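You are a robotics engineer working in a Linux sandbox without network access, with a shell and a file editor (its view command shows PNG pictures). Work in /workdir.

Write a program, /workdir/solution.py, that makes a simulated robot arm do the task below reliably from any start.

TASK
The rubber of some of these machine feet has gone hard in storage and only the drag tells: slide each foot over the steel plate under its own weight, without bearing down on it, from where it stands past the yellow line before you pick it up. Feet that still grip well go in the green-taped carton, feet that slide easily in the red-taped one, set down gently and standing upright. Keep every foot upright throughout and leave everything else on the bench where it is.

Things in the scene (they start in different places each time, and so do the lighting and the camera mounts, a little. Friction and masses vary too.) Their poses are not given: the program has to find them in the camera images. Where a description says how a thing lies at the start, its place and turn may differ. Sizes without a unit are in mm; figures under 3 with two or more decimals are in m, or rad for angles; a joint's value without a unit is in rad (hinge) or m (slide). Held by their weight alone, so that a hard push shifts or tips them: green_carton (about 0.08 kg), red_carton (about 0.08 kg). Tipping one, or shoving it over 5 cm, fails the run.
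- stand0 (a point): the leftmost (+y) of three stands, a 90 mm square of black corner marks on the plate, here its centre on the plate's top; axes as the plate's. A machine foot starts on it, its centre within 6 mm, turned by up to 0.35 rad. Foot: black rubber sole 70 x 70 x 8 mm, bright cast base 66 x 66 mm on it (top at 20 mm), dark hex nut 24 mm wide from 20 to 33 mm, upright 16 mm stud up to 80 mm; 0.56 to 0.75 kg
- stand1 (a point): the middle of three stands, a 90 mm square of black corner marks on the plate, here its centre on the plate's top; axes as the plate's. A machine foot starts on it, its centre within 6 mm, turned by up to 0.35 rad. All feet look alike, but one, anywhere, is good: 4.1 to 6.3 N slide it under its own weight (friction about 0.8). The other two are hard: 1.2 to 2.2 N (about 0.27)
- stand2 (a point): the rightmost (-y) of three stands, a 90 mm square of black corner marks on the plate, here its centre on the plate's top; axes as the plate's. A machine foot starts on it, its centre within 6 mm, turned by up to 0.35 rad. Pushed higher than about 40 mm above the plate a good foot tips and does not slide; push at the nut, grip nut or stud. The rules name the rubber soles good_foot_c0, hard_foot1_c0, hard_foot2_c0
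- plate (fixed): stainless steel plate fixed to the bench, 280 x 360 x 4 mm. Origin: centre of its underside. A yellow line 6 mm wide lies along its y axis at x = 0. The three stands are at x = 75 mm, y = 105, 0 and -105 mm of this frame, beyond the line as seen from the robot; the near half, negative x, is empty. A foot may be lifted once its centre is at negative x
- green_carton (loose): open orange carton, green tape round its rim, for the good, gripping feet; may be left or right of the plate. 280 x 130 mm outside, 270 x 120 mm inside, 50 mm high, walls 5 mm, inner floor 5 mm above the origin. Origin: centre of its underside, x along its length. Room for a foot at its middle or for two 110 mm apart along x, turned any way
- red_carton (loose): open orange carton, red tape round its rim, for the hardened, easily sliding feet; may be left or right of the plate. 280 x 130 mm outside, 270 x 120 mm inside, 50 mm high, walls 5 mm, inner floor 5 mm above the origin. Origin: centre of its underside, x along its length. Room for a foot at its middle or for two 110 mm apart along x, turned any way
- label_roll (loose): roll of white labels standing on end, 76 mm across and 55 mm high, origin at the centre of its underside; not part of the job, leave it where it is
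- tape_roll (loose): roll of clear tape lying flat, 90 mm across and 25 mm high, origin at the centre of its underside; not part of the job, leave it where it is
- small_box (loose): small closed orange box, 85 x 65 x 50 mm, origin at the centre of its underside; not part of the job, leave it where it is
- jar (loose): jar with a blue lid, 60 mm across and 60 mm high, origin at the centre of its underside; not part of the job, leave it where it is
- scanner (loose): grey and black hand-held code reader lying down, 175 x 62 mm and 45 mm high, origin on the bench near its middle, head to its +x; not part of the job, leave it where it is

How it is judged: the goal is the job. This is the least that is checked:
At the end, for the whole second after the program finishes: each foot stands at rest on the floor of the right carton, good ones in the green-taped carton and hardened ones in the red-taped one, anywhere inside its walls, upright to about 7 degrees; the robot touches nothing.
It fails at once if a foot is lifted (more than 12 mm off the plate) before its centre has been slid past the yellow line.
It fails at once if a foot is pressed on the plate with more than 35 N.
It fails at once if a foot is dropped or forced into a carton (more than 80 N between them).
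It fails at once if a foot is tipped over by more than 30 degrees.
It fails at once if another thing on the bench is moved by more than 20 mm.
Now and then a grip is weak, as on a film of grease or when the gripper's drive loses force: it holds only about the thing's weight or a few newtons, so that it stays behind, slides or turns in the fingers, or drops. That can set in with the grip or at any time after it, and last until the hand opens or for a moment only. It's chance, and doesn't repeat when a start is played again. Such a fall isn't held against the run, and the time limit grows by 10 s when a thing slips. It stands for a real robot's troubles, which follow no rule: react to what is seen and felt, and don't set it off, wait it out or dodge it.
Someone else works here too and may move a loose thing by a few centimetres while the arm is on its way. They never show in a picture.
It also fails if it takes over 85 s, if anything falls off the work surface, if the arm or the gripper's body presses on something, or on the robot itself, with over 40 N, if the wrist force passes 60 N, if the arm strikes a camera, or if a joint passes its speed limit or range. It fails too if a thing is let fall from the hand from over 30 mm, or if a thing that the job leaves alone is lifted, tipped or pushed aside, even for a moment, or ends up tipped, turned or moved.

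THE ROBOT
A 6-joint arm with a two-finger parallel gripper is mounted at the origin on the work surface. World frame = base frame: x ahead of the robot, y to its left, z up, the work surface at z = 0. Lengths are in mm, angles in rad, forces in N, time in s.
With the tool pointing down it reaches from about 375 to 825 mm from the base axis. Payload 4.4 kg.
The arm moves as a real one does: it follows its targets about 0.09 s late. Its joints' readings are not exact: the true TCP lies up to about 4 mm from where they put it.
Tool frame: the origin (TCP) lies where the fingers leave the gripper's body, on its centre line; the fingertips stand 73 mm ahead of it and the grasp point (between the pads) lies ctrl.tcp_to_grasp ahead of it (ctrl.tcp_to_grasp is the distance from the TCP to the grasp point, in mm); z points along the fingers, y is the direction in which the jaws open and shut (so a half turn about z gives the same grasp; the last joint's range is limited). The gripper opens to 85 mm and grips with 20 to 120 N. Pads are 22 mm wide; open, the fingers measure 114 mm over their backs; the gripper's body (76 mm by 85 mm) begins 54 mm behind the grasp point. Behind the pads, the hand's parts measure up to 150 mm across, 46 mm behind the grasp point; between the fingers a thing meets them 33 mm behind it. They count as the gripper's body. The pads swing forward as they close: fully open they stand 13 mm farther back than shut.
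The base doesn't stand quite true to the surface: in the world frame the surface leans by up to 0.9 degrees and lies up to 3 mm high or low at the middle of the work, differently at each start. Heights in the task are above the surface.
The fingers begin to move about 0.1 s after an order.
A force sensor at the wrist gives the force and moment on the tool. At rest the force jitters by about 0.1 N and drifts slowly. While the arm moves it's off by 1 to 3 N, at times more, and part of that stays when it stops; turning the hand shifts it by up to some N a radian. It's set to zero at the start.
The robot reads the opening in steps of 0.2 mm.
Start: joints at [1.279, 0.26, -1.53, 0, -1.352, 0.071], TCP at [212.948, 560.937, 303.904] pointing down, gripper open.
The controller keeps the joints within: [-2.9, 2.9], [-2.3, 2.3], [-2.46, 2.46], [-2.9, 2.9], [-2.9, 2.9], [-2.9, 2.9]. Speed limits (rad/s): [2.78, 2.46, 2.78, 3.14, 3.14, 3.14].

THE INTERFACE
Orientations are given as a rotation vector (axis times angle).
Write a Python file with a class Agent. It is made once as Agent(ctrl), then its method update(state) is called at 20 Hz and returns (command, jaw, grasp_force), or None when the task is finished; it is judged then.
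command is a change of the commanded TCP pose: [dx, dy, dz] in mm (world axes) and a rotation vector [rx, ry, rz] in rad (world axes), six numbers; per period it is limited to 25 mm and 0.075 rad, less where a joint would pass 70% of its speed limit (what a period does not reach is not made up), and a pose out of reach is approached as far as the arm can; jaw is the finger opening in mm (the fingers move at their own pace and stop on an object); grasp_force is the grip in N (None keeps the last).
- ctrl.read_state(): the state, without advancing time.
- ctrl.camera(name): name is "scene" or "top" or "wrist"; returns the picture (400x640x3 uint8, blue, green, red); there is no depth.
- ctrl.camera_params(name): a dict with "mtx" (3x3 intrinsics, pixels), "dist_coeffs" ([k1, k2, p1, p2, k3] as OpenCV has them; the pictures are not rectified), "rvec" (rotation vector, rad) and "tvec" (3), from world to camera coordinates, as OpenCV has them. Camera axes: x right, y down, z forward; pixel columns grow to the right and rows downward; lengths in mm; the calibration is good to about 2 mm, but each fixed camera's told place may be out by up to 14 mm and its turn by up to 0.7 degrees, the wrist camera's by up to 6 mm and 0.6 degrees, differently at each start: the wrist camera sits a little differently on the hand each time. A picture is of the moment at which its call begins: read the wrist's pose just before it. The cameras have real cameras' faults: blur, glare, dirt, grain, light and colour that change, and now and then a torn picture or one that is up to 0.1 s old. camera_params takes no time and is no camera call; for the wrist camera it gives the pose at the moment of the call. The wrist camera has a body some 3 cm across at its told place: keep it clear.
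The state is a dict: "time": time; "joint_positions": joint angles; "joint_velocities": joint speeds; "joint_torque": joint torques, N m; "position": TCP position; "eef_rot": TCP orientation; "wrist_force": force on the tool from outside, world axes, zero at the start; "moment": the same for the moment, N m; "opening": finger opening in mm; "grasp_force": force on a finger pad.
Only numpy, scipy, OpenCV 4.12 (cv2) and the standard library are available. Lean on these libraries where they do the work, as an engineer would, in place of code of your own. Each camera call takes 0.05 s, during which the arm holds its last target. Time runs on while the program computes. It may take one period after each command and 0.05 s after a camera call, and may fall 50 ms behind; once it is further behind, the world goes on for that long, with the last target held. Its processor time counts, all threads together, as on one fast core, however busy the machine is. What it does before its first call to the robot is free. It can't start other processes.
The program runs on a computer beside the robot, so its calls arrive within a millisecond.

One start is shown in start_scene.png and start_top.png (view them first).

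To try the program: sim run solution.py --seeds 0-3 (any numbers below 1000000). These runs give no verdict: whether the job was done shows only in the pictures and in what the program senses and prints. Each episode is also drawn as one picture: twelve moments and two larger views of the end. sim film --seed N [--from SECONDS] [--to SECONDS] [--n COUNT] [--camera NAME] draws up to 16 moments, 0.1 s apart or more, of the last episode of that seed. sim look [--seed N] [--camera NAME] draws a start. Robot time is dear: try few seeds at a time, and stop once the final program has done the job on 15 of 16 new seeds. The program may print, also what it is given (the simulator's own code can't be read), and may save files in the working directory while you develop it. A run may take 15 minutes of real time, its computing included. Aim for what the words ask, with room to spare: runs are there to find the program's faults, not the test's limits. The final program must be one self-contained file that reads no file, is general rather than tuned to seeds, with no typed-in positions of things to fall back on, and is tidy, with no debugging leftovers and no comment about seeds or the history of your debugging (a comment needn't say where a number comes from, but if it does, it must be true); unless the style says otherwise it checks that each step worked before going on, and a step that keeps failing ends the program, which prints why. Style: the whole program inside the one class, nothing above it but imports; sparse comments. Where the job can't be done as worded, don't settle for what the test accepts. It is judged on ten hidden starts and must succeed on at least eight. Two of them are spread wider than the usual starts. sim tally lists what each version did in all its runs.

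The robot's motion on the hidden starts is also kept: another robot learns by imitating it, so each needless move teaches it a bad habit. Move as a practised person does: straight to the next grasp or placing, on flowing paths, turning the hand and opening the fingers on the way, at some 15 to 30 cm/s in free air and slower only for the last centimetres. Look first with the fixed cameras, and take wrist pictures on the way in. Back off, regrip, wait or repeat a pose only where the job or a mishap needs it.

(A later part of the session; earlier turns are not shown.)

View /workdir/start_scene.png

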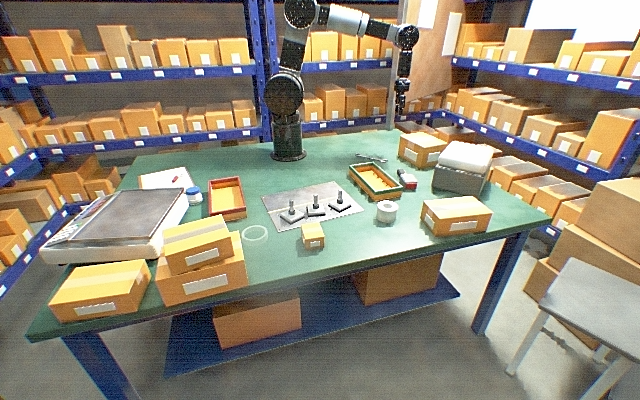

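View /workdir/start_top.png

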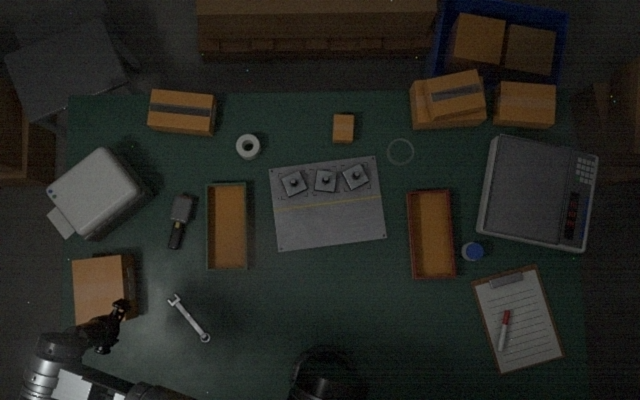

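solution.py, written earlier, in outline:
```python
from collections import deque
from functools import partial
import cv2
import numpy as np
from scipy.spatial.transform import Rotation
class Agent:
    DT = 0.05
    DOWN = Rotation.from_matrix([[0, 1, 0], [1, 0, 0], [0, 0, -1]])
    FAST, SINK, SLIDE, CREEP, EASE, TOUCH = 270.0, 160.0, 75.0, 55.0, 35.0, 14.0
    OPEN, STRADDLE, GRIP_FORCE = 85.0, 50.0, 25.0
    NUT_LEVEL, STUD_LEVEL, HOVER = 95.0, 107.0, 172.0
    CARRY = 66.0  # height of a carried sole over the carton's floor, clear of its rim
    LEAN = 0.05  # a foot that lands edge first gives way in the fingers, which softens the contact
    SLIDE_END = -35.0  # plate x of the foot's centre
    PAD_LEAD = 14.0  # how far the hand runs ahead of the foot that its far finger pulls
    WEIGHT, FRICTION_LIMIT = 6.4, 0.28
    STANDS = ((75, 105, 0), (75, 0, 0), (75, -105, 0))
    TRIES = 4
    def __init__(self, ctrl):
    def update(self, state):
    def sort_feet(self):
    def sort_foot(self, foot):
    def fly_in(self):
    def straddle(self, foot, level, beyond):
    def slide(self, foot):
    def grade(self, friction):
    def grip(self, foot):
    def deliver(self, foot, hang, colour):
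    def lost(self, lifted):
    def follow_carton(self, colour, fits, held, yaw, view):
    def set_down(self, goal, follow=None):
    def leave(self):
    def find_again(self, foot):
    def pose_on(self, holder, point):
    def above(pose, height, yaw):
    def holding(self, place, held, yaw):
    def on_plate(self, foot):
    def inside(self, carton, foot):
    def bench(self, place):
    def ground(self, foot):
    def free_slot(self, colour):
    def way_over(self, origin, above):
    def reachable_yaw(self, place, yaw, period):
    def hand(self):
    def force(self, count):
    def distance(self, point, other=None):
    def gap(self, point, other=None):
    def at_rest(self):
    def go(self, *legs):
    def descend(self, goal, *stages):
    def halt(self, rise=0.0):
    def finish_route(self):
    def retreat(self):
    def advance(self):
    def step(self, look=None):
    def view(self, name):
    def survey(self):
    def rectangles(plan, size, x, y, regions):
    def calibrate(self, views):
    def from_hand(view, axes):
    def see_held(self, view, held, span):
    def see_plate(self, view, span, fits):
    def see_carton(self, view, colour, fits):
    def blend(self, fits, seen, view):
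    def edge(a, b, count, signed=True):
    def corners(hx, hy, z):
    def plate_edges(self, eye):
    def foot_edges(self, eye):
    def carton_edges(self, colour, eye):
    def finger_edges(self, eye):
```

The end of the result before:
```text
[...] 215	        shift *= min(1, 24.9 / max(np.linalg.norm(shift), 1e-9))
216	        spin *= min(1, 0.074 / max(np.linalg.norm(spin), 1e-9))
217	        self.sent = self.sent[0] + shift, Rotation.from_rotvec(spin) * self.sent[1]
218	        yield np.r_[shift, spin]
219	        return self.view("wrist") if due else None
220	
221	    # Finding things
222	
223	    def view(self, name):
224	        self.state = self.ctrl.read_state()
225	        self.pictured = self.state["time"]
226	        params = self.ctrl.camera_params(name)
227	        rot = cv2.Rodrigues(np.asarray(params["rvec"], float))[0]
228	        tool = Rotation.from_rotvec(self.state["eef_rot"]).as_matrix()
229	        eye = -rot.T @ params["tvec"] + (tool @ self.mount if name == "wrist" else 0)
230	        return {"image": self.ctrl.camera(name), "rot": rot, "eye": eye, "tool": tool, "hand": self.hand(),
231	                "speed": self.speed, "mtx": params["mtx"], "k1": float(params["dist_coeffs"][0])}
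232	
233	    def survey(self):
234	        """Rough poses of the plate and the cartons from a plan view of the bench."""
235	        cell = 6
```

```bash
cd /workdir && cat td.py; ls tops | wc -l; ls tops | head -5; cat ld.py; ls -t d | head; python3 td.py 2>&1 | tail -70
```

```text
import sys,numpy as np,itertools
from ld import load
np.set_printoptions(precision=1,suppress=True,linewidth=220)
for f in sys.argv[1:]:
    L,M=load(f)
    for t,g in itertools.groupby(L,key=lambda l:l[0]):
        if t=='set_down':
            g=list(g)[-8:];z=np.array([l[1]['position'][2] for l in g]);print(f,'dz',np.diff(z).round(2)*20,'F',np.array([l[1]['wrist_force'][2] for l in g[1:]]))
41
look_0.png
look_1.png
look_10.png
look_11.png
look_12.png
import pickle
def load(f):
    f=open(f,'rb');L=[];M=[]
    while 1:
        try: a,b=pickle.load(f)
        except Exception: return L,M
        L+=a;M+=b
r13668.pkl
r11827.pkl
r30110.pkl
r30105.pkl
r30108.pkl
r30111.pkl
r19408.pkl
r19411.pkl
r19409.pkl
r19407.pkl
```

```bash
cd /workdir && grep -l tops *.py; cat top.py; cat t4.py | head -40
```

```text
t3.py
top.py
import numpy as np, cv2, time, glob, pickle
class T:
    def project(s,cam,P):
        Q=P@cam[0].T+cam[1]; u=Q[...,:2]/Q[...,2:]
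        return u*(1+cam[3]*(u*u).sum(-1,keepdims=True))*cam[2][[0,1],[0,1]]+cam[2][:2,2]
    def bird(s,img,cam,o,n,res,z):
        g=np.stack(np.meshgrid(o[0]+res*np.arange(n[0]),o[1]+res*np.arange(n[1]),[z],indexing='ij'),-1)[:,:,0]
        return cv2.remap(img,s.project(cam,g).astype(np.float32),None,cv2.INTER_LINEAR,borderMode=cv2.BORDER_REPLICATE)
    def match(s,maps,size,yaws,res,ring=20):
        h=(np.array(size)/2+ring)
        best=None
        m=int(np.hypot(*h)/res)
        X,Y=np.mgrid[-m:m+1,-m:m+1]*res
        out=[]
        for a in yaws:
            u=X*np.cos(a)+Y*np.sin(a); v=Y*np.cos(a)-X*np.sin(a)
            d=np.maximum(abs(u)-size[0]/2,abs(v)-size[1]/2)
            inner=((d<0)&(d>-2*ring)).astype(np.float32); outer=((d>0)&(d<ring)).astype(np.float32)
            out.append(cv2.filter2D(maps,-1,inner/inner.sum()-outer/outer.sum()))
        return np.array(out)
    def find(s,img,cam):
        o=(150,-750);n=(150,250);res=6
        f=cv2.GaussianBlur(img,(0,0),1).astype(np.float32)+4
        b,g,r=cv2.split(s.bird(f,cam,o,n,res,40))
        X,Y=np.meshgrid(o[0]+res*np.arange(n[0]),o[1]+res*np.arange(n[1]),indexing='ij')
        reach=(np.hypot(X,Y)<850)&(np.hypot(X,Y)>330)&(X>250)
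        yaws=np.arange(-.6,.61,.075)
        w=(r-b)/(r+b); lo,hi=np.percentile(w[reach],[50,96]); w=np.clip((w-lo)/(hi-lo)*2-.5,0,1).astype(np.float32)
        S=s.match(w,(274,124),yaws,res)*reach
        res_=[]
        for i in range(3):
            k,a,c=np.unravel_index(S.argmax(),S.shape);res_.append((X[a,c],Y[a,c],yaws[k],S.max()))
            S[:,np.hypot(X-X[a,c],Y-Y[a,c])<200]=0
        b,g,r=cv2.split(s.bird(f,cam,o,n,res,4))
        p=np.log(np.minimum(r,b))
        S=s.match(p,(280,360),yaws,res)*reach
        for i in range(2):
            k,a,c=np.unravel_index(S.argmax(),S.shape);res_.append((X[a,c],Y[a,c],yaws[k],S.max()))
            S[:,np.hypot(X-X[a,c],Y-Y[a,c])<200]=0
        return res_
if __name__=='__main__':
    D=pickle.load(open(glob.glob('d/p0*')[0],'rb'));p=D['topp']
    cam=(cv2.Rodrigues(p['rvec'])[0],p['tvec'],p['mtx'],0)
    cv2.setNumThreads(1)
    for i in range(41):
        img=cv2.imread(f'tops/look_{i}.png');t=time.time();r=T().find(img,cam)
        print(i,' | '.join('%4d %4d %5.2f %.2f'%x for x in r),'%.3f'%(time.time()-t))
from solution import *
from ld import load
np.set_printoptions(precision=1,suppress=True,linewidth=220)
src=open('solution.py').read()
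for half,sole in [(33,35),(32.5,35),(32,35),(31.5,35),(32,34.5)]:
    ns={};exec(src.replace("self.corners(33, 33, 20)","self.corners(%f, %f, 20)"%(half,half)).replace("corners(35, 35, 0)","corners(%f,%f,0)"%(sole,sole)),ns);A=ns['Agent'].__new__(ns['Agent'])
    for f in ['d/r13322.pkl','d/r13323.pkl']:
        L,M=load(f);T={round(l[1]['time'],2):l for l in L};o=[];sc=[]
        for m in M:
            if m['name']=='foot_edges' and m['t']<30:
                if m['span'][2]>0:
                    p,s=A.match(dict(m['view']),'bright',A.foot_edges,m['guess'],m['span']);o.append(m['view']['hand'][2]-p[2]);sc.append(s)
        print(half,sole,np.array(o),'%.3f'%np.mean(sc))
```

```bash
cd /workdir && python3 top.py
```

```text
0  516  294 -0.00 0.83 |  480 -366 -0.00 0.66 |  318  696 -0.45 0.34 |  588  -30  0.15 0.58 |  354  666 -0.15 0.29 0.088
1  432 -378 -0.08 0.82 |  402  348 -0.08 0.65 |  324  708 -0.45 0.38 |  606   12 -0.15 0.51 |  354  606 -0.15 0.28 0.071
2  426  300 -0.15 0.79 |  456 -330 -0.00 0.67 |  360  684 -0.60 0.35 |  516  -30 -0.00 0.56 |  588 -612 -0.23 0.22 0.074
3  528  348 -0.00 0.87 |  546 -390 -0.00 0.68 |  324  690 -0.60 0.39 |  438   36 -0.15 0.54 |  588  612 -0.45 0.18 0.072
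4  468 -372 -0.00 0.84 |  510  366 -0.00 0.72 |  786  -90 -0.15 0.18 |  630   -6 -0.08 0.42 |  384  606  0.07 0.17 0.072
5  444 -366 -0.00 0.87 |  534  330 -0.00 0.70 |  312  708 -0.45 0.42 |  606  -90 -0.08 0.61 |  558 -636 -0.23 0.19 0.071
6  504  348 -0.08 0.85 |  372 -366 -0.00 0.61 |  348  696 -0.60 0.39 |  462  -78 -0.08 0.50 |  558 -636 -0.23 0.23 0.069
7  402 -330 -0.00 0.79 |  390  282 -0.15 0.59 |  360  702 -0.45 0.40 |  540  -24 -0.00 0.65 |  342 -582 -0.00 0.26 0.069
8  444  342 -0.00 0.70 |  402 -246  0.07 0.66 |  300  558  0.15 0.19 |  552   54  0.07 0.29 |  408  594 -0.00 0.14 0.071
9  498 -378 -0.00 0.84 |  492  336 -0.08 0.71 |  354  708 -0.45 0.31 |  462  -84 -0.15 0.50 |  252  468 -0.38 0.17 0.073
10  396  222 -0.08 0.87 |  540 -366 -0.00 0.63 |  318  684 -0.60 0.36 |  576  -78 -0.15 0.25 |  588  612 -0.38 0.08 0.068
11  594  390 -0.00 0.85 |  582 -402 -0.15 0.60 |  336  702 -0.60 0.41 |  486  102 -0.08 0.60 |  660 -534 -0.08 0.24 0.069
12  534 -246  0.07 0.86 |  540  360  0.07 0.78 |  312  696 -0.60 0.28 |  528   48 -0.08 0.60 |  354  672  0.07 0.23 0.069
13  480 -306 -0.00 0.82 |  444  294 -0.15 0.75 |  366  702 -0.60 0.41 |  630  -24  0.07 0.50 |  642 -546  0.07 0.22 0.070
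14  558 -360  0.07 0.81 |  414  294 -0.00 0.69 |  348  690 -0.60 0.41 |  606  -24 -0.15 0.68 |  594 -228 -0.00 0.24 0.068
15  372 -348  0.07 0.82 |  396  330 -0.08 0.71 |  294  678 -0.60 0.41 |  534  -66 -0.00 0.55 |  564  624 -0.45 0.20 0.067
16  438 -306 -0.08 0.85 |  456  324  0.07 0.64 |  306  636 -0.00 0.25 |  486  -30 -0.08 0.45 |  402  666  0.22 0.34 0.070
17  522 -414 -0.15 0.84 |  546  348 -0.00 0.61 |  360  696 -0.60 0.37 |  480  -42 -0.15 0.37 |  468  654 -0.00 0.12 0.068
18  450 -312 -0.08 0.82 |  564  342 -0.00 0.69 |  330  702 -0.60 0.41 |  492   30 -0.15 0.54 |  474 -174 -0.08 0.22 0.068
19  396 -318 -0.00 0.80 |  546  348 -0.00 0.62 |  342  702 -0.60 0.40 |  462   24 -0.00 0.59 |  462 -180 -0.00 0.23 0.066
20  414  282 -0.00 0.92 |  474 -366 -0.00 0.65 |  300  708 -0.45 0.42 |  528  -30 -0.08 0.56 |  576 -624 -0.15 0.22 0.067
21  396 -306 -0.08 0.81 |  522  384 -0.00 0.56 |  306  690 -0.45 0.45 |  582   72 -0.00 0.55 |  504  264 -0.00 0.21 0.071
22  504  390 -0.15 0.85 |  420 -252  0.07 0.69 |  354  696 -0.60 0.40 |  486   72 -0.15 0.57 |  654 -540 -0.08 0.21 0.071
23  558 -306 -0.00 0.88 |  402  318 -0.15 0.68 |  312  696 -0.45 0.37 |  504   30 -0.00 0.66 |  360  570 -0.08 0.28 0.071
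24  462 -252 -0.00 0.84 |  594  342 -0.00 0.73 |  318  684 -0.60 0.43 |  552   54 -0.00 0.53 |  252 -696  0.22 0.22 0.067
25  558  282  0.07 0.88 |  516 -390 -0.08 0.75 |  336  690 -0.45 0.41 |  534  -24 -0.00 0.53 |  534 -252 -0.00 0.18 0.069
26  456 -240 -0.00 0.91 |  570  342 -0.00 0.64 |  360  690 -0.60 0.40 |  534   36 -0.08 0.61 |  588 -612 -0.23 0.18 0.069
27  318 -306 -0.08 0.85 |  432  312 -0.00 0.70 |  312  684 -0.60 0.42 |  480  -42 -0.15 0.64 |  630 -564 -0.08 0.18 0.068
28  414 -360 -0.00 0.88 |  540  390 -0.00 0.56 |  300  678 -0.45 0.41 |  600   66 -0.08 0.57 |  630  264 -0.15 0.26 0.068
29  444  276 -0.08 0.87 |  474 -378 -0.00 0.68 |  294  702 -0.60 0.42 |  516  -72  0.07 0.61 |  576 -624 -0.08 0.26 0.071
30  552 -360 -0.00 0.85 |  534  402  0.07 0.61 |  738  414 -0.08 0.25 |  462  -30 -0.00 0.54 |  474  174 -0.08 0.18 0.069
31  546  378 -0.00 0.70 |  438 -330  0.07 0.67 |  324  702 -0.60 0.25 |  480   78 -0.00 0.51 |  252 -696  0.15 0.24 0.069
32  408 -354 -0.15 0.88 |  486  330 -0.00 0.58 |  342  702 -0.45 0.43 |  492  -84 -0.08 0.53 |  444  702  0.60 0.17 0.071
33  480 -360 -0.15 0.82 |  570  300 -0.08 0.64 |  336  696 -0.60 0.41 |  438  -12 -0.00 0.46 |  564 -630 -0.23 0.31 0.069
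34  546 -330  0.07 0.89 |  390  222  0.07 0.68 |  306  702 -0.60 0.42 |  564  -42  0.07 0.48 |  570  630 -0.45 0.14 0.074
35  546  402  0.07 0.87 |  462 -336 -0.00 0.62 |  360  708 -0.38 0.40 |  432  -30 -0.00 0.47 |  570 -630 -0.30 0.22 0.077
36  360  294 -0.00 0.64 |  546 -342  0.07 0.63 |  270  606 -0.45 0.30 |  504  -60  0.07 0.34 |  354  540 -0.00 0.19 0.079
37  522  366 -0.00 0.86 |  498 -318 -0.15 0.69 |  354  684 -0.60 0.40 |  546   78 -0.00 0.59 |  600 -600 -0.30 0.30 0.078
38  570 -312  0.07 0.77 |  492  384 -0.00 0.64 |  330  702 -0.60 0.40 |  528   60 -0.08 0.53 |  534 -180  0.07 0.24 0.078
39  540 -402 -0.08 0.84 |  468  312 -0.00 0.74 |  750 -396  0.15 0.21 |  486 -114 -0.08 0.51 |  354  684  0.22 0.25 0.078
40  420 -342 -0.00 0.85 |  564  366 -0.00 0.71 |  348  702 -0.60 0.42 |  552   54  0.07 0.34 |  594 -606 -0.23 0.15 0.077
```

```bash
cd /workdir && cat > rr.py <<'E'
import glob,numpy as np
from ld import load
R=[]
for f in glob.glob('d/r*.pkl'):
    try: L,M=load(f)
    except: continue
    for l in L:
        s=l[1];p=s['position'];R.append((np.hypot(*p[:2]),p[2],*s['joint_positions']))
R=np.array(R);np.set_printoptions(precision=2,suppress=True,linewidth=200)
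print(R.min(0),R.max(0))
k=R[:,0].argsort()
print(R[k[:400:25]])
# cos(q3) is quadratic in r, z
A=np.c_[R[:,0]**2+R[:,1]**2,R[:,0],R[:,1],np.ones(len(R))];c=np.linalg.lstsq(A,np.cos(R[:,4]),rcond=None)[0];print(c,np.std(A@c-np.cos(R[:,4])))
for z in (95,110,180):
    print(z,[(r,round(float(np.arccos(np.clip(np.array([r*r+z*z,r,z,1])@c,-1,1))),2)) for r in (260,280,300,320,340,360,380,400,800,830)])
E
python3 rr.py
```

```text
[382.01  93.78  -0.78  -0.19  -2.3   -0.04  -1.39  -2.7 ] [782.29 303.98   1.28   0.92  -0.92   0.05  -0.89   0.07]
[[382.01 109.89  -0.02  -0.07  -2.3    0.    -0.9   -1.48]
 [391.   113.36  -0.02  -0.05  -2.28   0.    -0.91  -1.48]
 [393.71 110.48   0.25  -0.04  -2.27   0.    -0.9   -1.21]
 [397.34 139.1    0.24  -0.08  -2.24   0.    -0.98  -1.22]
 [398.48 106.13  -0.11  -0.02  -2.26   0.    -0.89  -1.59]
 [399.77 124.93   0.24  -0.05  -2.25   0.    -0.94  -1.22]
 [400.89 118.51   0.24  -0.03  -2.25   0.    -0.92  -1.22]
 [401.58 110.29   0.15  -0.01  -2.25   0.    -0.9   -1.33]
 [402.38 202.6    0.24  -0.18  -2.19   0.    -1.12  -1.22]
 [402.73 127.36   0.24  -0.04  -2.24   0.    -0.95  -1.23]
 [403.03 124.94   0.24  -0.04  -2.24   0.    -0.94  -1.22]
 [403.76 115.08   0.25  -0.02  -2.24   0.    -0.92  -1.22]
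 [404.3  119.8   -0.56   0.    -2.21  -0.02  -0.96  -1.99]
 [405.13 189.92   0.28  -0.13  -2.17   0.02  -1.12  -1.13]
 [406.02 116.14   0.15  -0.01  -2.23   0.    -0.93  -1.34]
 [406.69 183.42  -0.53  -0.11  -2.17  -0.01  -1.11  -1.95]]
[ 0.   -0.   -0.   -0.99] 0.011631729836549113
95 [(260, 2.61), (280, 2.56), (300, 2.51), (320, 2.46), (340, 2.41), (360, 2.36), (380, 2.3), (400, 2.25), (800, 0.89), (830, 0.71)]
110 [(260, 2.6), (280, 2.55), (300, 2.5), (320, 2.45), (340, 2.4), (360, 2.35), (380, 2.3), (400, 2.25), (800, 0.89), (830, 0.71)]
180 [(260, 2.54), (280, 2.5), (300, 2.45), (320, 2.41), (340, 2.36), (360, 2.31), (380, 2.26), (400, 2.21), (800, 0.85), (830, 0.66)]
```

```bash
cd /workdir && python3 -c "
import cv2,numpy as np
I=[cv2.resize(cv2.imread(f'tops/look_{i}.png'),(480,300),interpolation=cv2.INTER_AREA) for i in range(20,40)]
cv2.imwrite('b.png',np.vstack([np.hstack(I[i:i+4]) for i in range(0,20,4)]))"
```

View /workdir/b.png

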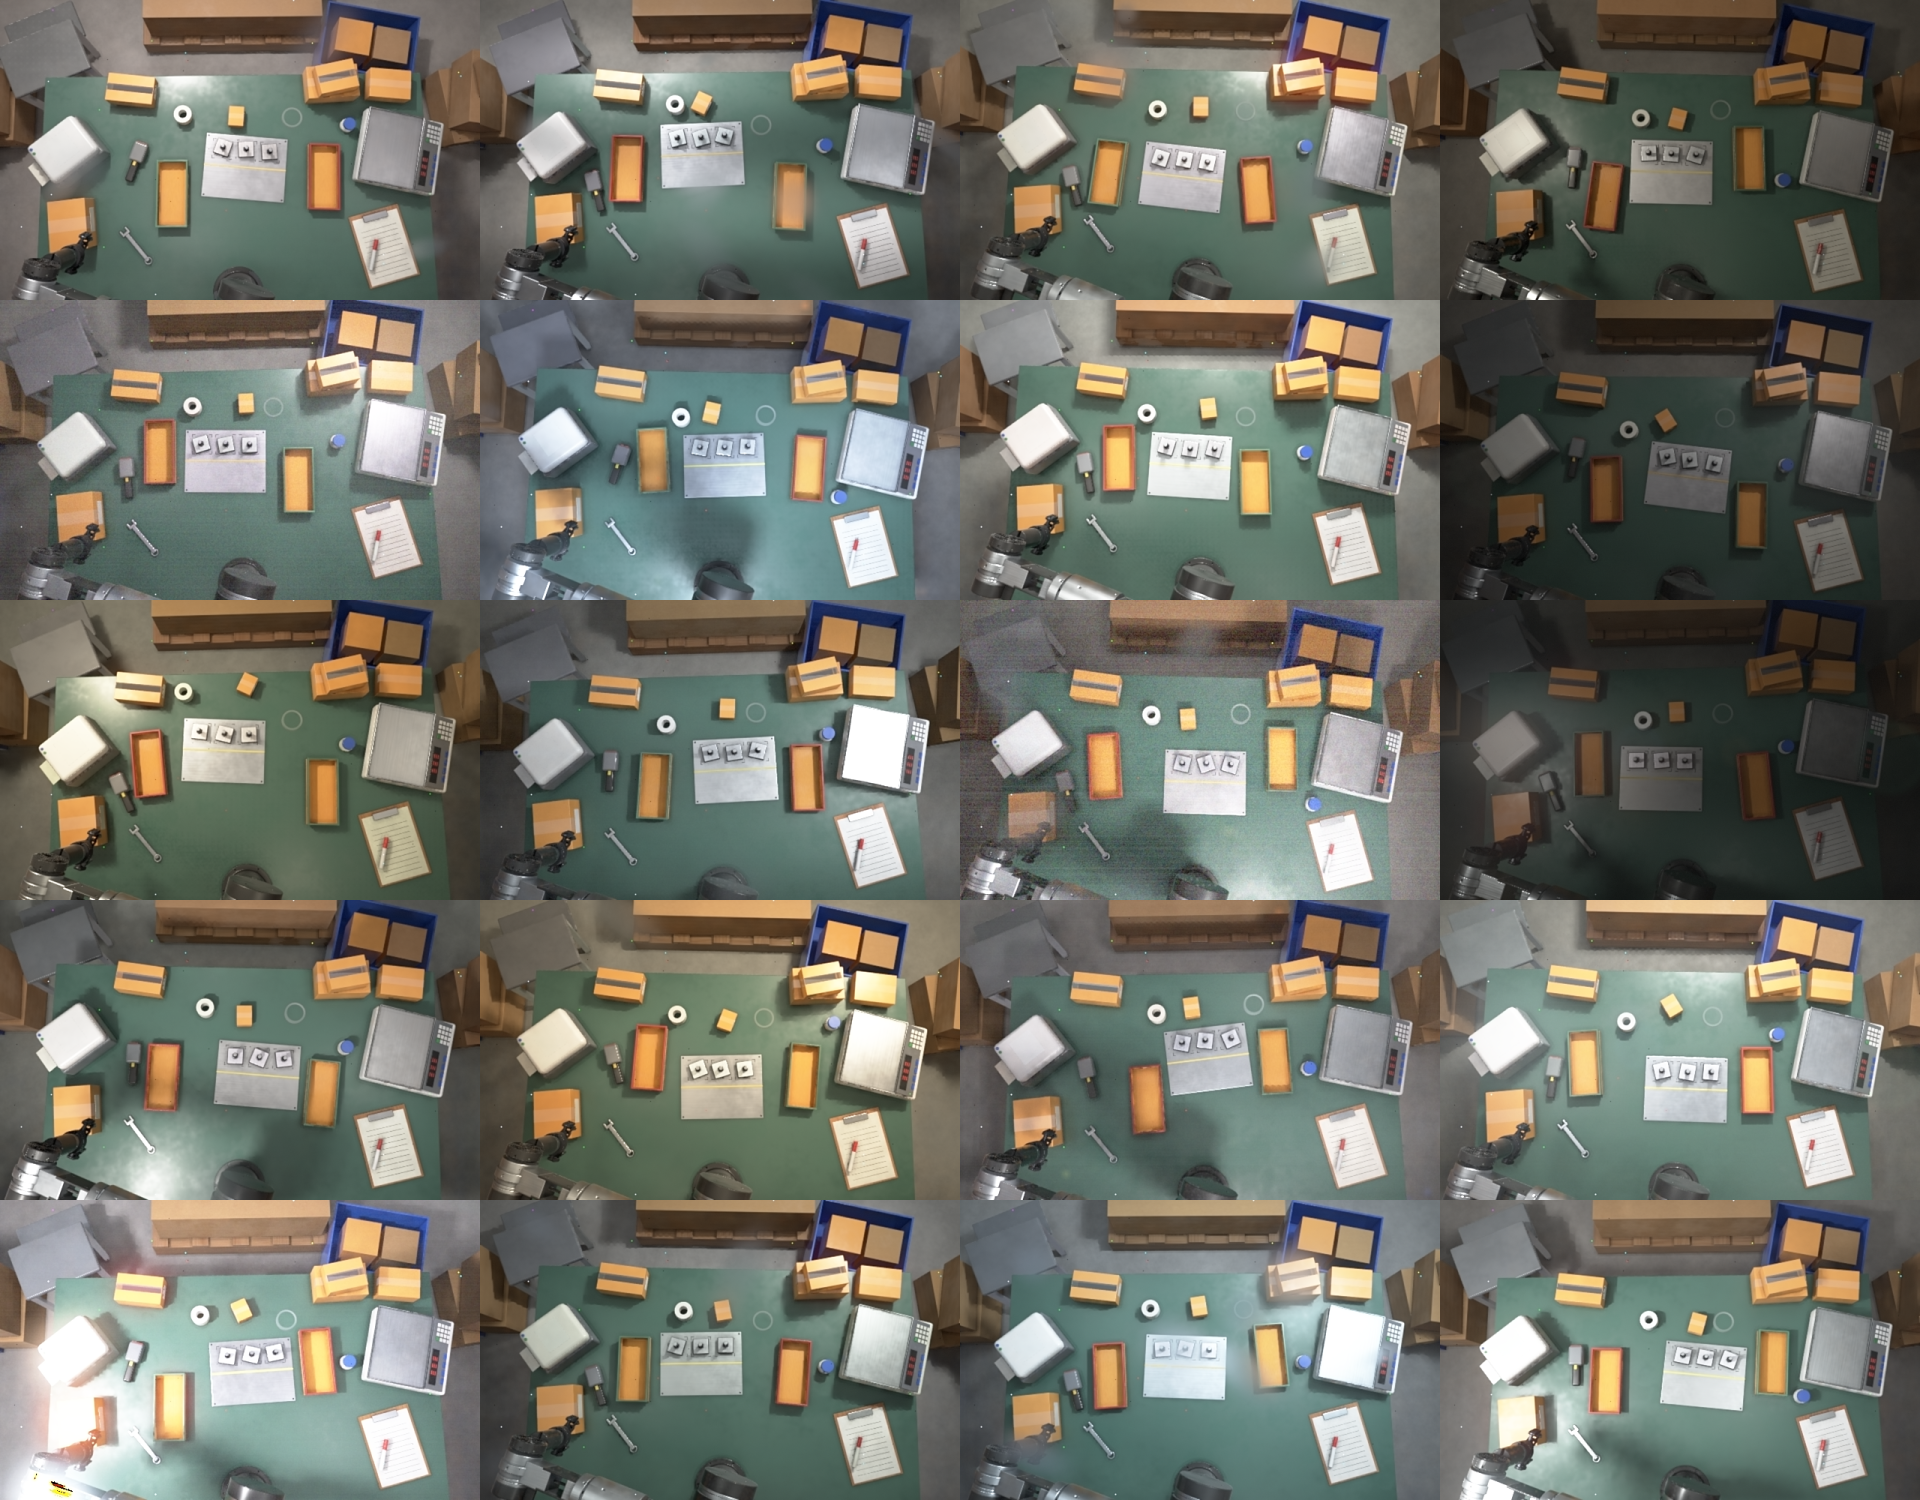

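```bash
cd /workdir && cat > t8.py <<'E'
import glob,numpy as np,time,os
from ld import load
from solution import Agent
np.set_printoptions(precision=2,suppress=True,linewidth=220)
A=Agent.__new__(Agent)
fs=sorted(glob.glob('d/r*.pkl'),key=os.path.getmtime)[-14:]
for f in fs:
    L,M=load(f)
    print(f,'foot',np.sort([m['score'] for m in M if m['name']=='foot_edges' and m['span'][0]==48])[:4],'plate',np.sort([m['score'] for m in M if m['name']=='plate_edges'])[:3],'carton',np.sort([m['score'] for m in M if m['name']=='carton_edges'])[:3],'held',np.sort([m['score'] for m in M if m['name']=='foot_edges' and m['span'][0]<5])[:3])
for f in fs[-2:]:
    L,M=load(f)
    for m in [m for m in M if m['name']=='foot_edges' and m['span'][0]==70][::2]:
        t=time.process_time();v=dict(m['view']);R=[]
        for dx in(-80,0,80):
            for dy in(-80,0,80):
                r=max((A.match(v,'bright',A.foot_edges,m['guess']+(dx,dy,0,k,0,0),(40,40,0,.8)) for k in(0,np.pi/2)),key=lambda g:g[1]);R.append(r)
        print(f,m['t'],np.array([r[1] for r in R]),max(R,key=lambda r:r[1])[0][:2]-m['guess'][:2],time.process_time()-t)
E
python3 t8.py
```

```text
d/r5110.pkl foot [0.33 0.38 0.4  0.4 ] plate [0.35 0.41 0.42] carton [0.25 0.28 0.28] held [0.21 0.26 0.27]
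d/r5113.pkl foot [0.35 0.36 0.37 0.37] plate [0.25 0.28 0.3 ] carton [0.26 0.27 0.31] held [0.2  0.26 0.27]
d/r5114.pkl foot [0.35 0.39 0.41 0.41] plate [0.35 0.41 0.42] carton [0.28 0.3  0.3 ] held [0.26 0.27 0.29]
d/r5116.pkl foot [0.32 0.34 0.35 0.36] plate [0.3  0.31 0.32] carton [0.23 0.23 0.26] held [0.13 0.14 0.15]
d/r19407.pkl foot [0.4  0.41 0.41 0.42] plate [0.43 0.49 0.51] carton [0.3  0.35 0.36] held [0.39 0.4  0.41]
d/r19409.pkl foot [0.4  0.4  0.42 0.43] plate [0.32 0.45 0.47] carton [0.22 0.27 0.29] held [0.3 0.3 0.3]
d/r19411.pkl foot [0.29 0.4  0.45 0.46] plate [0.37 0.38 0.41] carton [0.27 0.3  0.32] held [0.34 0.35 0.36]
d/r19408.pkl foot [0.32 0.33 0.34 0.38] plate [0.28 0.33 0.37] carton [0.22 0.25 0.26] held [0.23 0.23 0.24]
d/r30111.pkl foot [0.3  0.32 0.4  0.42] plate [0.29 0.31 0.34] carton [0.31 0.31 0.33] held [0.36 0.37 0.37]
d/r30108.pkl foot [0.33 0.35 0.36 0.37] plate [0.18 0.34 0.41] carton [0.22 0.27 0.3 ] held [0.24 0.24 0.24]
d/r30105.pkl foot [0.29 0.4  0.45 0.45] plate [0.31 0.37 0.38] carton [0.22 0.25 0.26] held [0.29 0.33 0.34]
d/r30110.pkl foot [0.29 0.38 0.46 0.46] plate [0.35 0.38 0.44] carton [0.22 0.23 0.25] held [0.34 0.36 0.36]
d/r11827.pkl foot [0.38 0.38 0.39 0.42] plate [0.37 0.43 0.43] carton [0.48 0.49 0.49] held [0.37 0.39 0.39]
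d/r13668.pkl foot [0.16 0.21 0.23 0.26] plate [0.19 0.3  0.35] carton [0.21 0.27 0.27] held [0.09 0.17 0.23]
d/r11827.pkl 9.05 [0.15 0.08 0.1  0.15 0.1  0.09 0.13 0.15 0.09] [ -37.24 -102.55] 0.16190787400000017
d/r11827.pkl 9.15 [0.16 0.08 0.1  0.15 0.1  0.13 0.13 0.16 0.09] [ 85.37 -22.17] 0.15672588999999992
d/r11827.pkl 9.25 [0.14 0.11 0.09 0.17 0.11 0.08 0.13 0.17 0.09] [ 89.61 -21.8 ] 0.15893244400000017
d/r11827.pkl 9.35 [0.16 0.09 0.08 0.14 0.12 0.06 0.14 0.17 0.08] [ 87.62 -21.91] 0.1544234900000001
d/r13668.pkl 10.4 [0.15 0.15 0.09 0.14 0.47 0.13 0.2  0.14 0.07] [-0.43 -6.65] 0.15877659099999986
d/r13668.pkl 18.65 [0.15 0.11 0.1  0.14 0.33 0.08 0.16 0.12 0.14] [-26.7  -30.52] 0.16082999300000012
d/r13668.pkl 32.55 [0.18 0.15 0.09 0.14 0.21 0.11 0.19 0.1  0.11] [14.02 -7.09] 0.15865918099999998
d/r13668.pkl 32.65 [0.17 0.16 0.09 0.14 0.21 0.1  0.2  0.1  0.11] [13.95 -7.24] 0.15997314299999976
d/r13668.pkl 32.75 [0.18 0.16 0.08 0.15 0.21 0.12 0.19 0.1  0.11] [14.08 -7.19] 0.15689557199999982
d/r13668.pkl 32.85 [0.18 0.16 0.09 0.15 0.21 0.13 0.19 0.1  0.11] [13.99 -7.07] 0.15669345000000012
```

```bash
cd /workdir && cat > t9.py <<'E'
import glob,numpy as np,time,os,itertools
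from ld import load
from solution import Agent,Rotation
np.set_printoptions(precision=2,suppress=True,linewidth=220)
fs=sorted(glob.glob('d/r*.pkl'),key=os.path.getmtime)[-22:]
for f in fs:
    L,M=load(f);o=[]
    for tag,g in itertools.groupby(L,key=lambda l:l[0]):
        g=list(g)
        if tag=='set_down' and len(g)>8:
            l=g[-8];o.append(np.r_[(l[1]['position']-l[2][:3])[:2]])
        if tag=='straddle':
            l=g[-1];o.append(np.r_[(l[1]['position']-l[2][:3])[:2]])
    V=abs(np.array([l[1]['joint_velocities'] for l in L])).max(0)
    print(f,abs(np.array(o)).max(0) if o else '',V)
E
python3 t9.py
```

```text
d/r13064.pkl [0.79 1.04] [0.61 0.37 0.43 0.02 0.35 1.19]
d/r13323.pkl [1.91 1.77] [0.62 0.43 0.51 0.04 0.44 0.99]
d/r13322.pkl [2.64 0.88] [0.65 0.43 0.52 0.03 0.46 1.14]
d/r23544.pkl [2.8 3.9] [0.65 0.45 0.61 0.02 0.36 0.86]
d/r23550.pkl [2.05 0.81] [0.52 0.42 0.5  0.02 0.32 1.02]
d/r23547.pkl [3.93 3.59] [0.72 0.64 0.91 0.02 0.54 0.93]
d/r23546.pkl [5.83 2.08] [0.68 0.46 0.47 0.02 0.36 0.98]
d/r5110.pkl [3.99 2.28] [0.76 0.65 0.95 0.11 0.37 0.97]
d/r5113.pkl [6.4  3.48] [0.79 0.51 0.56 0.12 0.36 0.77]
d/r5114.pkl [4.42 1.83] [0.75 0.49 0.57 0.12 0.45 0.91]
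d/r5116.pkl [3.67 2.21] [0.57 0.46 0.54 0.13 0.38 0.73]
d/r19407.pkl [3.61 0.86] [0.55 0.39 0.43 0.04 0.33 0.81]
d/r19409.pkl [5.04 3.61] [0.71 0.4  0.43 0.12 0.33 0.79]
d/r19411.pkl [5.62 3.35] [0.73 0.63 0.75 0.11 0.34 0.98]
d/r19408.pkl [2.29 2.19] [0.71 0.51 0.64 0.08 0.37 0.77]
d/r30111.pkl [2.69 1.83] [0.62 0.63 0.86 0.07 0.36 0.7 ]
d/r30108.pkl [3.48 3.86] [0.62 0.45 0.61 0.11 0.33 0.86]
d/r30105.pkl [5.65 2.7 ] [0.73 0.63 0.75 0.12 0.36 0.98]
d/r30110.pkl [1.13 2.23] [0.67 0.69 0.94 0.09 0.37 0.78]
d/r11827.pkl [3.59 0.3 ] [0.53 0.4  0.42 0.1  0.27 0.89]
d/r13668.pkl [2.89 1.52] [0.61 0.48 0.62 0.13 0.42 0.79]
```

```bash
cd /workdir && sed -i "s/print(f,abs(np.array(o)).max(0) if o else '',V)/print(f,np.array(o).ravel())/" t9.py && python3 t9.py | tail -10; python3 an.py d/r30105.pkl 3.0 7.5 | cut -c1-150
```

```text
d/r19407.pkl [ 1.96 -0.86  3.61  0.76]
d/r19409.pkl [1.36 0.11 0.32 0.04 1.46 0.72 5.04 3.61]
d/r19411.pkl [ 5.62 -0.68  0.12  0.12  0.06  2.95 -1.42  3.35]
d/r19408.pkl [ 1.11  0.07  0.48 -0.08  2.29 -0.77  0.07  0.01 -0.14  2.19  0.25  0.16]
d/r30111.pkl [ 2.69 -0.74  0.06  0.09 -0.49 -0.62  1.13  0.18  1.21  1.83  0.46  0.17]
d/r30108.pkl [ 1.97 -0.85  0.46 -0.22  3.48  3.86  0.07  0.23  0.69 -3.8   0.28 -0.  ]
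d/r30105.pkl [ 5.65 -0.67  0.13  0.13  0.78  2.7   0.01  0.16  3.08  0.87  0.93  0.56]
d/r30110.pkl [ 0.47  0.66  0.33  0.42  1.13  0.99  0.39 -0.13 -0.52  2.23 -0.05  0.2 ]
d/r11827.pkl [ 3.59 -0.3 ]
d/r13668.pkl [ 2.15 -0.29 -2.89  1.21  0.63  0.09  0.97  1.52  0.06  0.08 -0.12  1.  ]
straddle  3.05 [ 83.2  105.2  166.9   -0.09] e[-0.6 -0.9 18.9] F[-0.8  0.1 -0.1] o50.1 g0.0
straddle  3.10 [ 85.6  105.7  165.5   -0.09] e[ 1.8 -0.7 25.2] F[-0.6 -0.5  0.8] o50.1 g0.0
straddle  3.15 [ 88.9  106.3  162.2   -0.09] e[ 5.  -0.6 36.4] F[-0.5 -0.7  1.3] o50.1 g0.0
     >> 3.15 foot_edges () [520.     5.94   4.4   -0.2    0.     0.  ] s=0.45 cpu=11
straddle  3.25 [ 90.8  106.6  148.3   -0.09] e[ 6.9 -0.5 28.4] F[-0.4  0.2  0.5] o50.1 g0.0
straddle  3.30 [ 89.6  106.4  139.3   -0.09] e[ 5.6 -0.7 24.3] F[-0.8  0.2 -0.1] o50.1 g0.0
slide     3.35 [ 88.   106.1  129.6   -0.09] e[ 4.  -0.8 18.5] F[ 0.2 -0.2 -1. ] o50.1 g0.0
slide     3.40 [ 85.6  105.7  120.3   -0.09] e[ 1.8 -1.1 12.3] F[ 0.3 -0.4 -0.9] o50.1 g0.0
slide     3.45 [ 83.4  105.5  112.6   -0.09] e[-0.1 -1.1  7. ] F[-0.  -0.4 -1.2] o50.1 g0.0
slide     3.50 [ 82.   105.5  107.    -0.09] e[-0.8 -1.   3.4] F[-0.5 -0.2 -1. ] o50.1 g0.0
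slide     3.55 [ 81.6  105.7  103.5   -0.09] e[-0.4 -0.8  1.5] F[-0.1 -0.1 -1.1] o50.1 g0.0
slide     3.60 [ 81.7  106.   101.8   -0.09] e[ 1.  -0.7  1. ] F[-0.1 -0.1 -0.5] o50.1 g0.0
slide     3.65 [ 81.8  106.3  101.1   -0.09] e[ 2.6 -0.6  1.2] F[ 0.6 -0.2  0.3] o50.1 g0.0
slide     3.70 [ 81.3  106.5  100.1   -0.09] e[ 3.6 -0.5  1. ] F[ 0.1 -0.4  0.7] o50.1 g0.0
slide     3.75 [ 80.   106.7   98.9   -0.09] e[ 3.9 -0.2  0.5] F[ 0.4 -0.5  0.6] o50.1 g0.0
slide     3.80 [ 78.4  106.8   97.9   -0.09] e[ 3.9 -0.2  0. ] F[ 0.1 -0.5  0.5] o50.1 g0.0
slide     3.85 [ 76.6  106.7   97.3   -0.09] e[ 4.  -0.2 -0.2] F[ 0.1 -0.7  0. ] o50.1 g0.0
slide     3.90 [ 74.8  106.7   97.1   -0.09] e[ 4.3 -0.2 -0.3] F[-0.  -0.2 -0.1] o50.1 g0.0
slide     3.95 [ 73.2  106.8   97.2   -0.09] e[ 5.  -0.3 -0.2] F[ 0.4 -0.   0. ] o50.1 g0.0
slide     4.00 [ 71.5  106.8   97.4   -0.09] e[ 5.8 -0.3 -0. ] F[ 0.3  0.1 -0.3] o50.1 g0.0
slide     4.05 [ 69.7  106.9   97.8   -0.09] e[ 6.7 -0.3  0.1] F[ 0.3 -0.  -0.4] o50.1 g0.0
slide     4.10 [ 67.6  106.9   98.1   -0.09] e[ 7.3 -0.3  0.1] F[ 0.4  0.3 -0.3] o50.1 g0.0
slide     4.15 [ 65.2  106.9   98.4   -0.09] e[ 7.8 -0.4  0.1] F[ 4.  -0.5 -1.3] o50.1 g2.6
slide     4.20 [ 62.7  107.    98.7   -0.09] e[ 8.3 -0.4  0.2] F[ 2.4 -0.3 -1.7] o50.1 g1.0
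slide     4.25 [ 59.7  106.9   99.    -0.09] e[ 8.5 -0.4  0.2] F[ 1.9 -0.1 -1.9] o50.1 g1.0
slide     4.30 [ 56.7  106.9   99.3   -0.09] e[ 8.9 -0.5  0.3] F[ 1.7  0.  -1.6] o50.1 g1.0
slide     4.35 [ 53.6  106.9   99.5   -0.09] e[ 9.3 -0.5  0.4] F[ 1.8 -0.3 -2.4] o50.1 g1.0
slide     4.40 [ 50.3  106.9   99.7   -0.09] e[ 9.7 -0.6  0.4] F[ 2.  -0.5 -2. ] o50.1 g1.0
slide     4.45 [ 46.8  106.9   99.8   -0.09] e[10.  -0.6  0.5] F[ 1.8 -1.1 -2.1] o50.1 g1.0
slide     4.50 [ 43.2  106.9   99.9   -0.09] e[10.1 -0.6  0.4] F[ 1.4 -0.7 -2.2] o50.1 g1.0
slide     4.55 [ 39.4  106.9  100.    -0.09] e[10.1 -0.6  0.4] F[ 1.7 -0.7 -1.7] o50.1 g1.0
slide     4.60 [ 35.6  106.9  100.1   -0.09] e[10.  -0.6  0.3] F[ 2.4 -1.1 -2.3] o50.1 g1.0
slide     4.65 [ 31.8  106.9  100.2   -0.09] e[ 9.9 -0.6  0.3] F[ 1.7 -1.1 -1.8] o50.1 g1.0
slide     4.70 [ 28.   106.9  100.3   -0.09] e[ 9.9 -0.6  0.4] F[ 1.6 -0.9 -2.4] o50.1 g1.0
slide     4.75 [ 24.2  106.9  100.5   -0.09] e[ 9.9 -0.6  0.4] F[ 1.9 -0.4 -2.1] o50.1 g1.0
slide     4.80 [ 20.5  106.9  100.7   -0.09] e[10.  -0.6  0.5] F[ 1.8 -0.6 -1.7] o50.1 g1.0
slide     4.85 [ 16.9  106.9  100.8   -0.09] e[10.  -0.6  0.5] F[ 2.4 -0.4 -1.6] o50.1 g1.0
slide     4.90 [ 13.1  106.9  100.9   -0.09] e[10.1 -0.6  0.5] F[ 1.4 -0.  -1.9] o50.1 g1.0
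slide     4.95 [  9.4  106.9  101.    -0.09] e[10.1 -0.6  0.4] F[ 2.3 -0.1 -2.2] o50.1 g1.0
slide     5.00 [  5.6  106.9  101.1   -0.09] e[10.  -0.6  0.4] F[ 1.7 -0.5 -1.8] o50.1 g1.0
slide     5.05 [  1.9  106.9  101.1   -0.09] e[10.  -0.6  0.3] F[ 1.8 -0.7 -2. ] o50.1 g1.0
slide     5.10 [ -1.9  106.9  101.2   -0.09] e[10.  -0.6  0.2] F[ 1.8 -0.6 -2.3] o50.1 g1.0
slide     5.15 [ -5.7  106.8  101.3   -0.09] e[10.  -0.6  0.2] F[ 1.2 -0.8 -2.1] o50.1 g1.0
slide     5.20 [ -9.5  106.8  101.4   -0.09] e[ 9.9 -0.6  0.2] F[ 1.4 -0.1 -2.2] o50.1 g1.0
slide     5.25 [-13.2  106.8  101.5   -0.09] e[ 9.9 -0.6  0.2] F[ 1.8 -0.3 -2.1] o50.1 g1.0
slide     5.30 [-16.9  106.8  101.7   -0.09] e[10.  -0.6  0.2] F[ 2.2 -0.9 -1.9] o50.1 g1.0
slide     5.35 [-20.7  106.9  101.8   -0.09] e[10.  -0.6  0.3] F[ 2.1 -0.5 -2.3] o50.1 g1.0
slide     5.40 [-24.4  106.9  102.    -0.09] e[10.  -0.6  0.3] F[ 2.5 -0.5 -2.2] o50.1 g1.0
grip      5.45 [-28.1  106.9  102.1   -0.09] e[ 9.9 -0.6  0.3] F[ 2.2 -0.6 -2.6] o50.1 g1.0
grip      5.50 [-31.9  106.9  102.2   -0.09] e[ 9.4 -0.6  0.2] F[ 2.2 -0.2 -2.4] o50.1 g1.0
grip      5.55 [-35.5  106.9  102.4   -0.09] e[ 8.2 -0.5  0.1] F[ 1.5 -0.3 -2.2] o50.1 g1.0
grip      5.60 [-39.   106.9  102.5   -0.09] e[ 6.3 -0.3 -0.1] F[ 1.6 -0.1 -1.7] o50.1 g0.9
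grip      5.65 [-42.   106.9  102.8   -0.09] e[ 3.8 -0.  -0.3] F[ 1.4 -0.3 -1.9] o50.1 g0.9
grip      5.70 [-44.1  107.   103.3   -0.09] e[ 1.2  0.3 -0.4] F[ 1.3 -0.4 -1.9] o50.1 g0.9
grip      5.75 [-45.1  107.1  104.    -0.09] e[-0.9  0.6 -0.4] F[ 1.1 -0.5 -2. ] o50.1 g0.8
grip      5.80 [-44.9  107.2  104.8   -0.09] e[-2.2  0.8 -0.3] F[ 0.3 -0.4  0.5] o50.1 g0.0
grip      5.85 [-44.9  107.2  104.9   -0.09] e[-3.7  1.  -1. ] F[-0.2 -0.2 -0.2] o50.1 g0.0
grip      5.90 [-45.2  107.1  104.8   -0.09] e[-5.6  1.  -1.9] F[1.1 0.4 0.1] o50.1 g0.7
grip      5.95 [-45.   107.2  105.    -0.09] e[-6.8  1.2 -2.5] F[ 0.6  0.1 -0.8] o50.1 g0.4
grip      6.00 [-43.6  107.5  105.8   -0.09] e[-6.6  1.5 -2.7] F[-0.6  0.1 -0.1] o50.1 g0.0
grip      6.05 [-41.4  108.1  106.8   -0.09] e[-5.2  2.  -2.8] F[-0.1  0.2 -0. ] o50.1 g0.0
grip      6.10 [-39.   108.5  107.8   -0.09] e[-3.4  2.2 -3. ] F[-0.5 -0.3  0.1] o50.1 g0.0
grip      6.15 [-37.2  108.5  108.7   -0.09] e[-1.9  2.1 -3.5] F[ 0.2 -0.6 -0.1] o50.1 g0.0
grip      6.20 [-36.1  108.3  109.6   -0.09] e[-0.9  1.8 -4.2] F[-0.2 -0.4 -0.3] o50.1 g0.0
grip      6.25 [-35.7  107.9  110.4   -0.09] e[-0.5  1.3 -4.9] F[ 0.5  0.  -0. ] o44.2 g0.0
grip      6.30 [-36.   107.4  110.9   -0.09] e[-1.   0.9 -6. ] F[-0.2 -0.3 -0.6] o36.7 g0.0
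grip      6.35 [-36.7  106.9  111.5   -0.09] e[-1.7  0.5 -7. ] F[-0.  -0.1 -0.7] o29.3 g0.0
grip      6.40 [-36.9  106.7  112.6   -0.09] e[-1.8  0.3 -7.4] F[ 1.8 -0.3 -3.4] o21.7 g1.0
deliver   6.45 [-37.2  106.5  114.3   -0.09] e[-2.2  0.2 -7.4] F[-4.8  0.8 -6.4] o15.2 g28.7
deliver   6.50 [-37.2  106.5  116.5   -0.09] e[-2.2  0.1 -7.4] F[-0.8 -0.3 -6.7] o15.2 g28.3
deliver   6.55 [-36.8  106.5  118.9   -0.09] e[ -1.8   0.1 -12.1] F[-0.3 -0.2 -6.7] o15.2 g28.3
     >> 6.55 foot_edges () [  -0.78   -1.03 -111.7    -0.13    0.      0.  ] s=0.41 cpu=11
deliver   6.65 [-35.7  106.8  124.6   -0.09] e[ -0.7   0.5 -11.7] F[ 0.5 -0.1 -7. ] o15.2 g28.3
deliver   6.70 [-35.7  106.7  127.8   -0.09] e[ -0.7   1.7 -14.5] F[ 0.7 -0.4 -6.7] o15.2 g28.3
deliver   6.75 [-36.3  106.5  131.8   -0.09] e[ -1.2   4.4 -16.3] F[-0.6  0.4 -7.2] o15.2 g28.3
deliver   6.80 [-36.4  105.9  137.    -0.08] e[ -1.3   9.2 -16.2] F[-0.   0.4 -7. ] o15.2 g28.3
deliver   6.85 [-36.   104.4  143.1   -0.07] e[ -0.7  26.3 -16.2] F[-0.4  1.7 -6.4] o15.2 g28.3
     >> 6.85 foot_edges () [  -0.78   -1.03 -111.3    -0.13    0.      0.  ] s=0.42 cpu=7
deliver   6.95 [-33.2   96.3  156.4   -0.06] e[ 1.5 30.3 -4.4] F[ 0.4  2.  -5.1] o15.2 g28.3
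deliver   7.00 [-31.5   89.1  161.5   -0.05] e[ 2.8 36.2 -0.4] F[ 0.6  3.1 -5.7] o15.2 g28.3
deliver   7.05 [-30.3   78.1  165.1   -0.04] e[ 3.2 38.5  2.3] F[ 0.7  1.7 -5.2] o15.2 g28.3
deliver   7.10 [-29.2   64.9  167.4   -0.03] e[ 3.3 38.7  3.7] F[-0.8  0.4 -7.1] o15.2 g28.3
deliver   7.15 [-28.    50.7  169.3   -0.01] e[ 3.7 51.5  3.8] F[ 0.7  0.9 -7.3] o15.2 g28.3
     >> 7.15 foot_edges () [  -0.78   -1.03 -112.07   -0.13    0.      0.  ] s=0.44 cpu=7
deliver   7.25 [-25.8  22.2 171.6   0. ] e[ 3.6 36.4  5.2] F[ 0.6 -1.8 -6.4] o15.2 g28.3
deliver   7.30 [-25.2   10.4  172.     0.01] e[ 3.4 38.   4.7] F[-0.  -0.1 -6.8] o15.2 g28.3
deliver   7.35 [-24.8   -2.6  172.5    0.02] e[ 2.8 38.5  4.3] F[-0.6 -0.  -6.1] o15.2 g28.3
deliver   7.40 [-24.1  -16.1  173.1    0.03] e[ 2.4 38.4  4. ] F[-0.6  0.5 -6. ] o15.2 g28.3
deliver   7.45 [-23.2  -29.9  174.     0.05] e[ 2.6 51.5  3.1] F[-0.2  2.  -7. ] o15.2 g28.3
     >> 7.45 foot_edges () [  -0.78   -1.03 -111.95   -0.13    0.      0.  ] s=0.45 cpu=7
```

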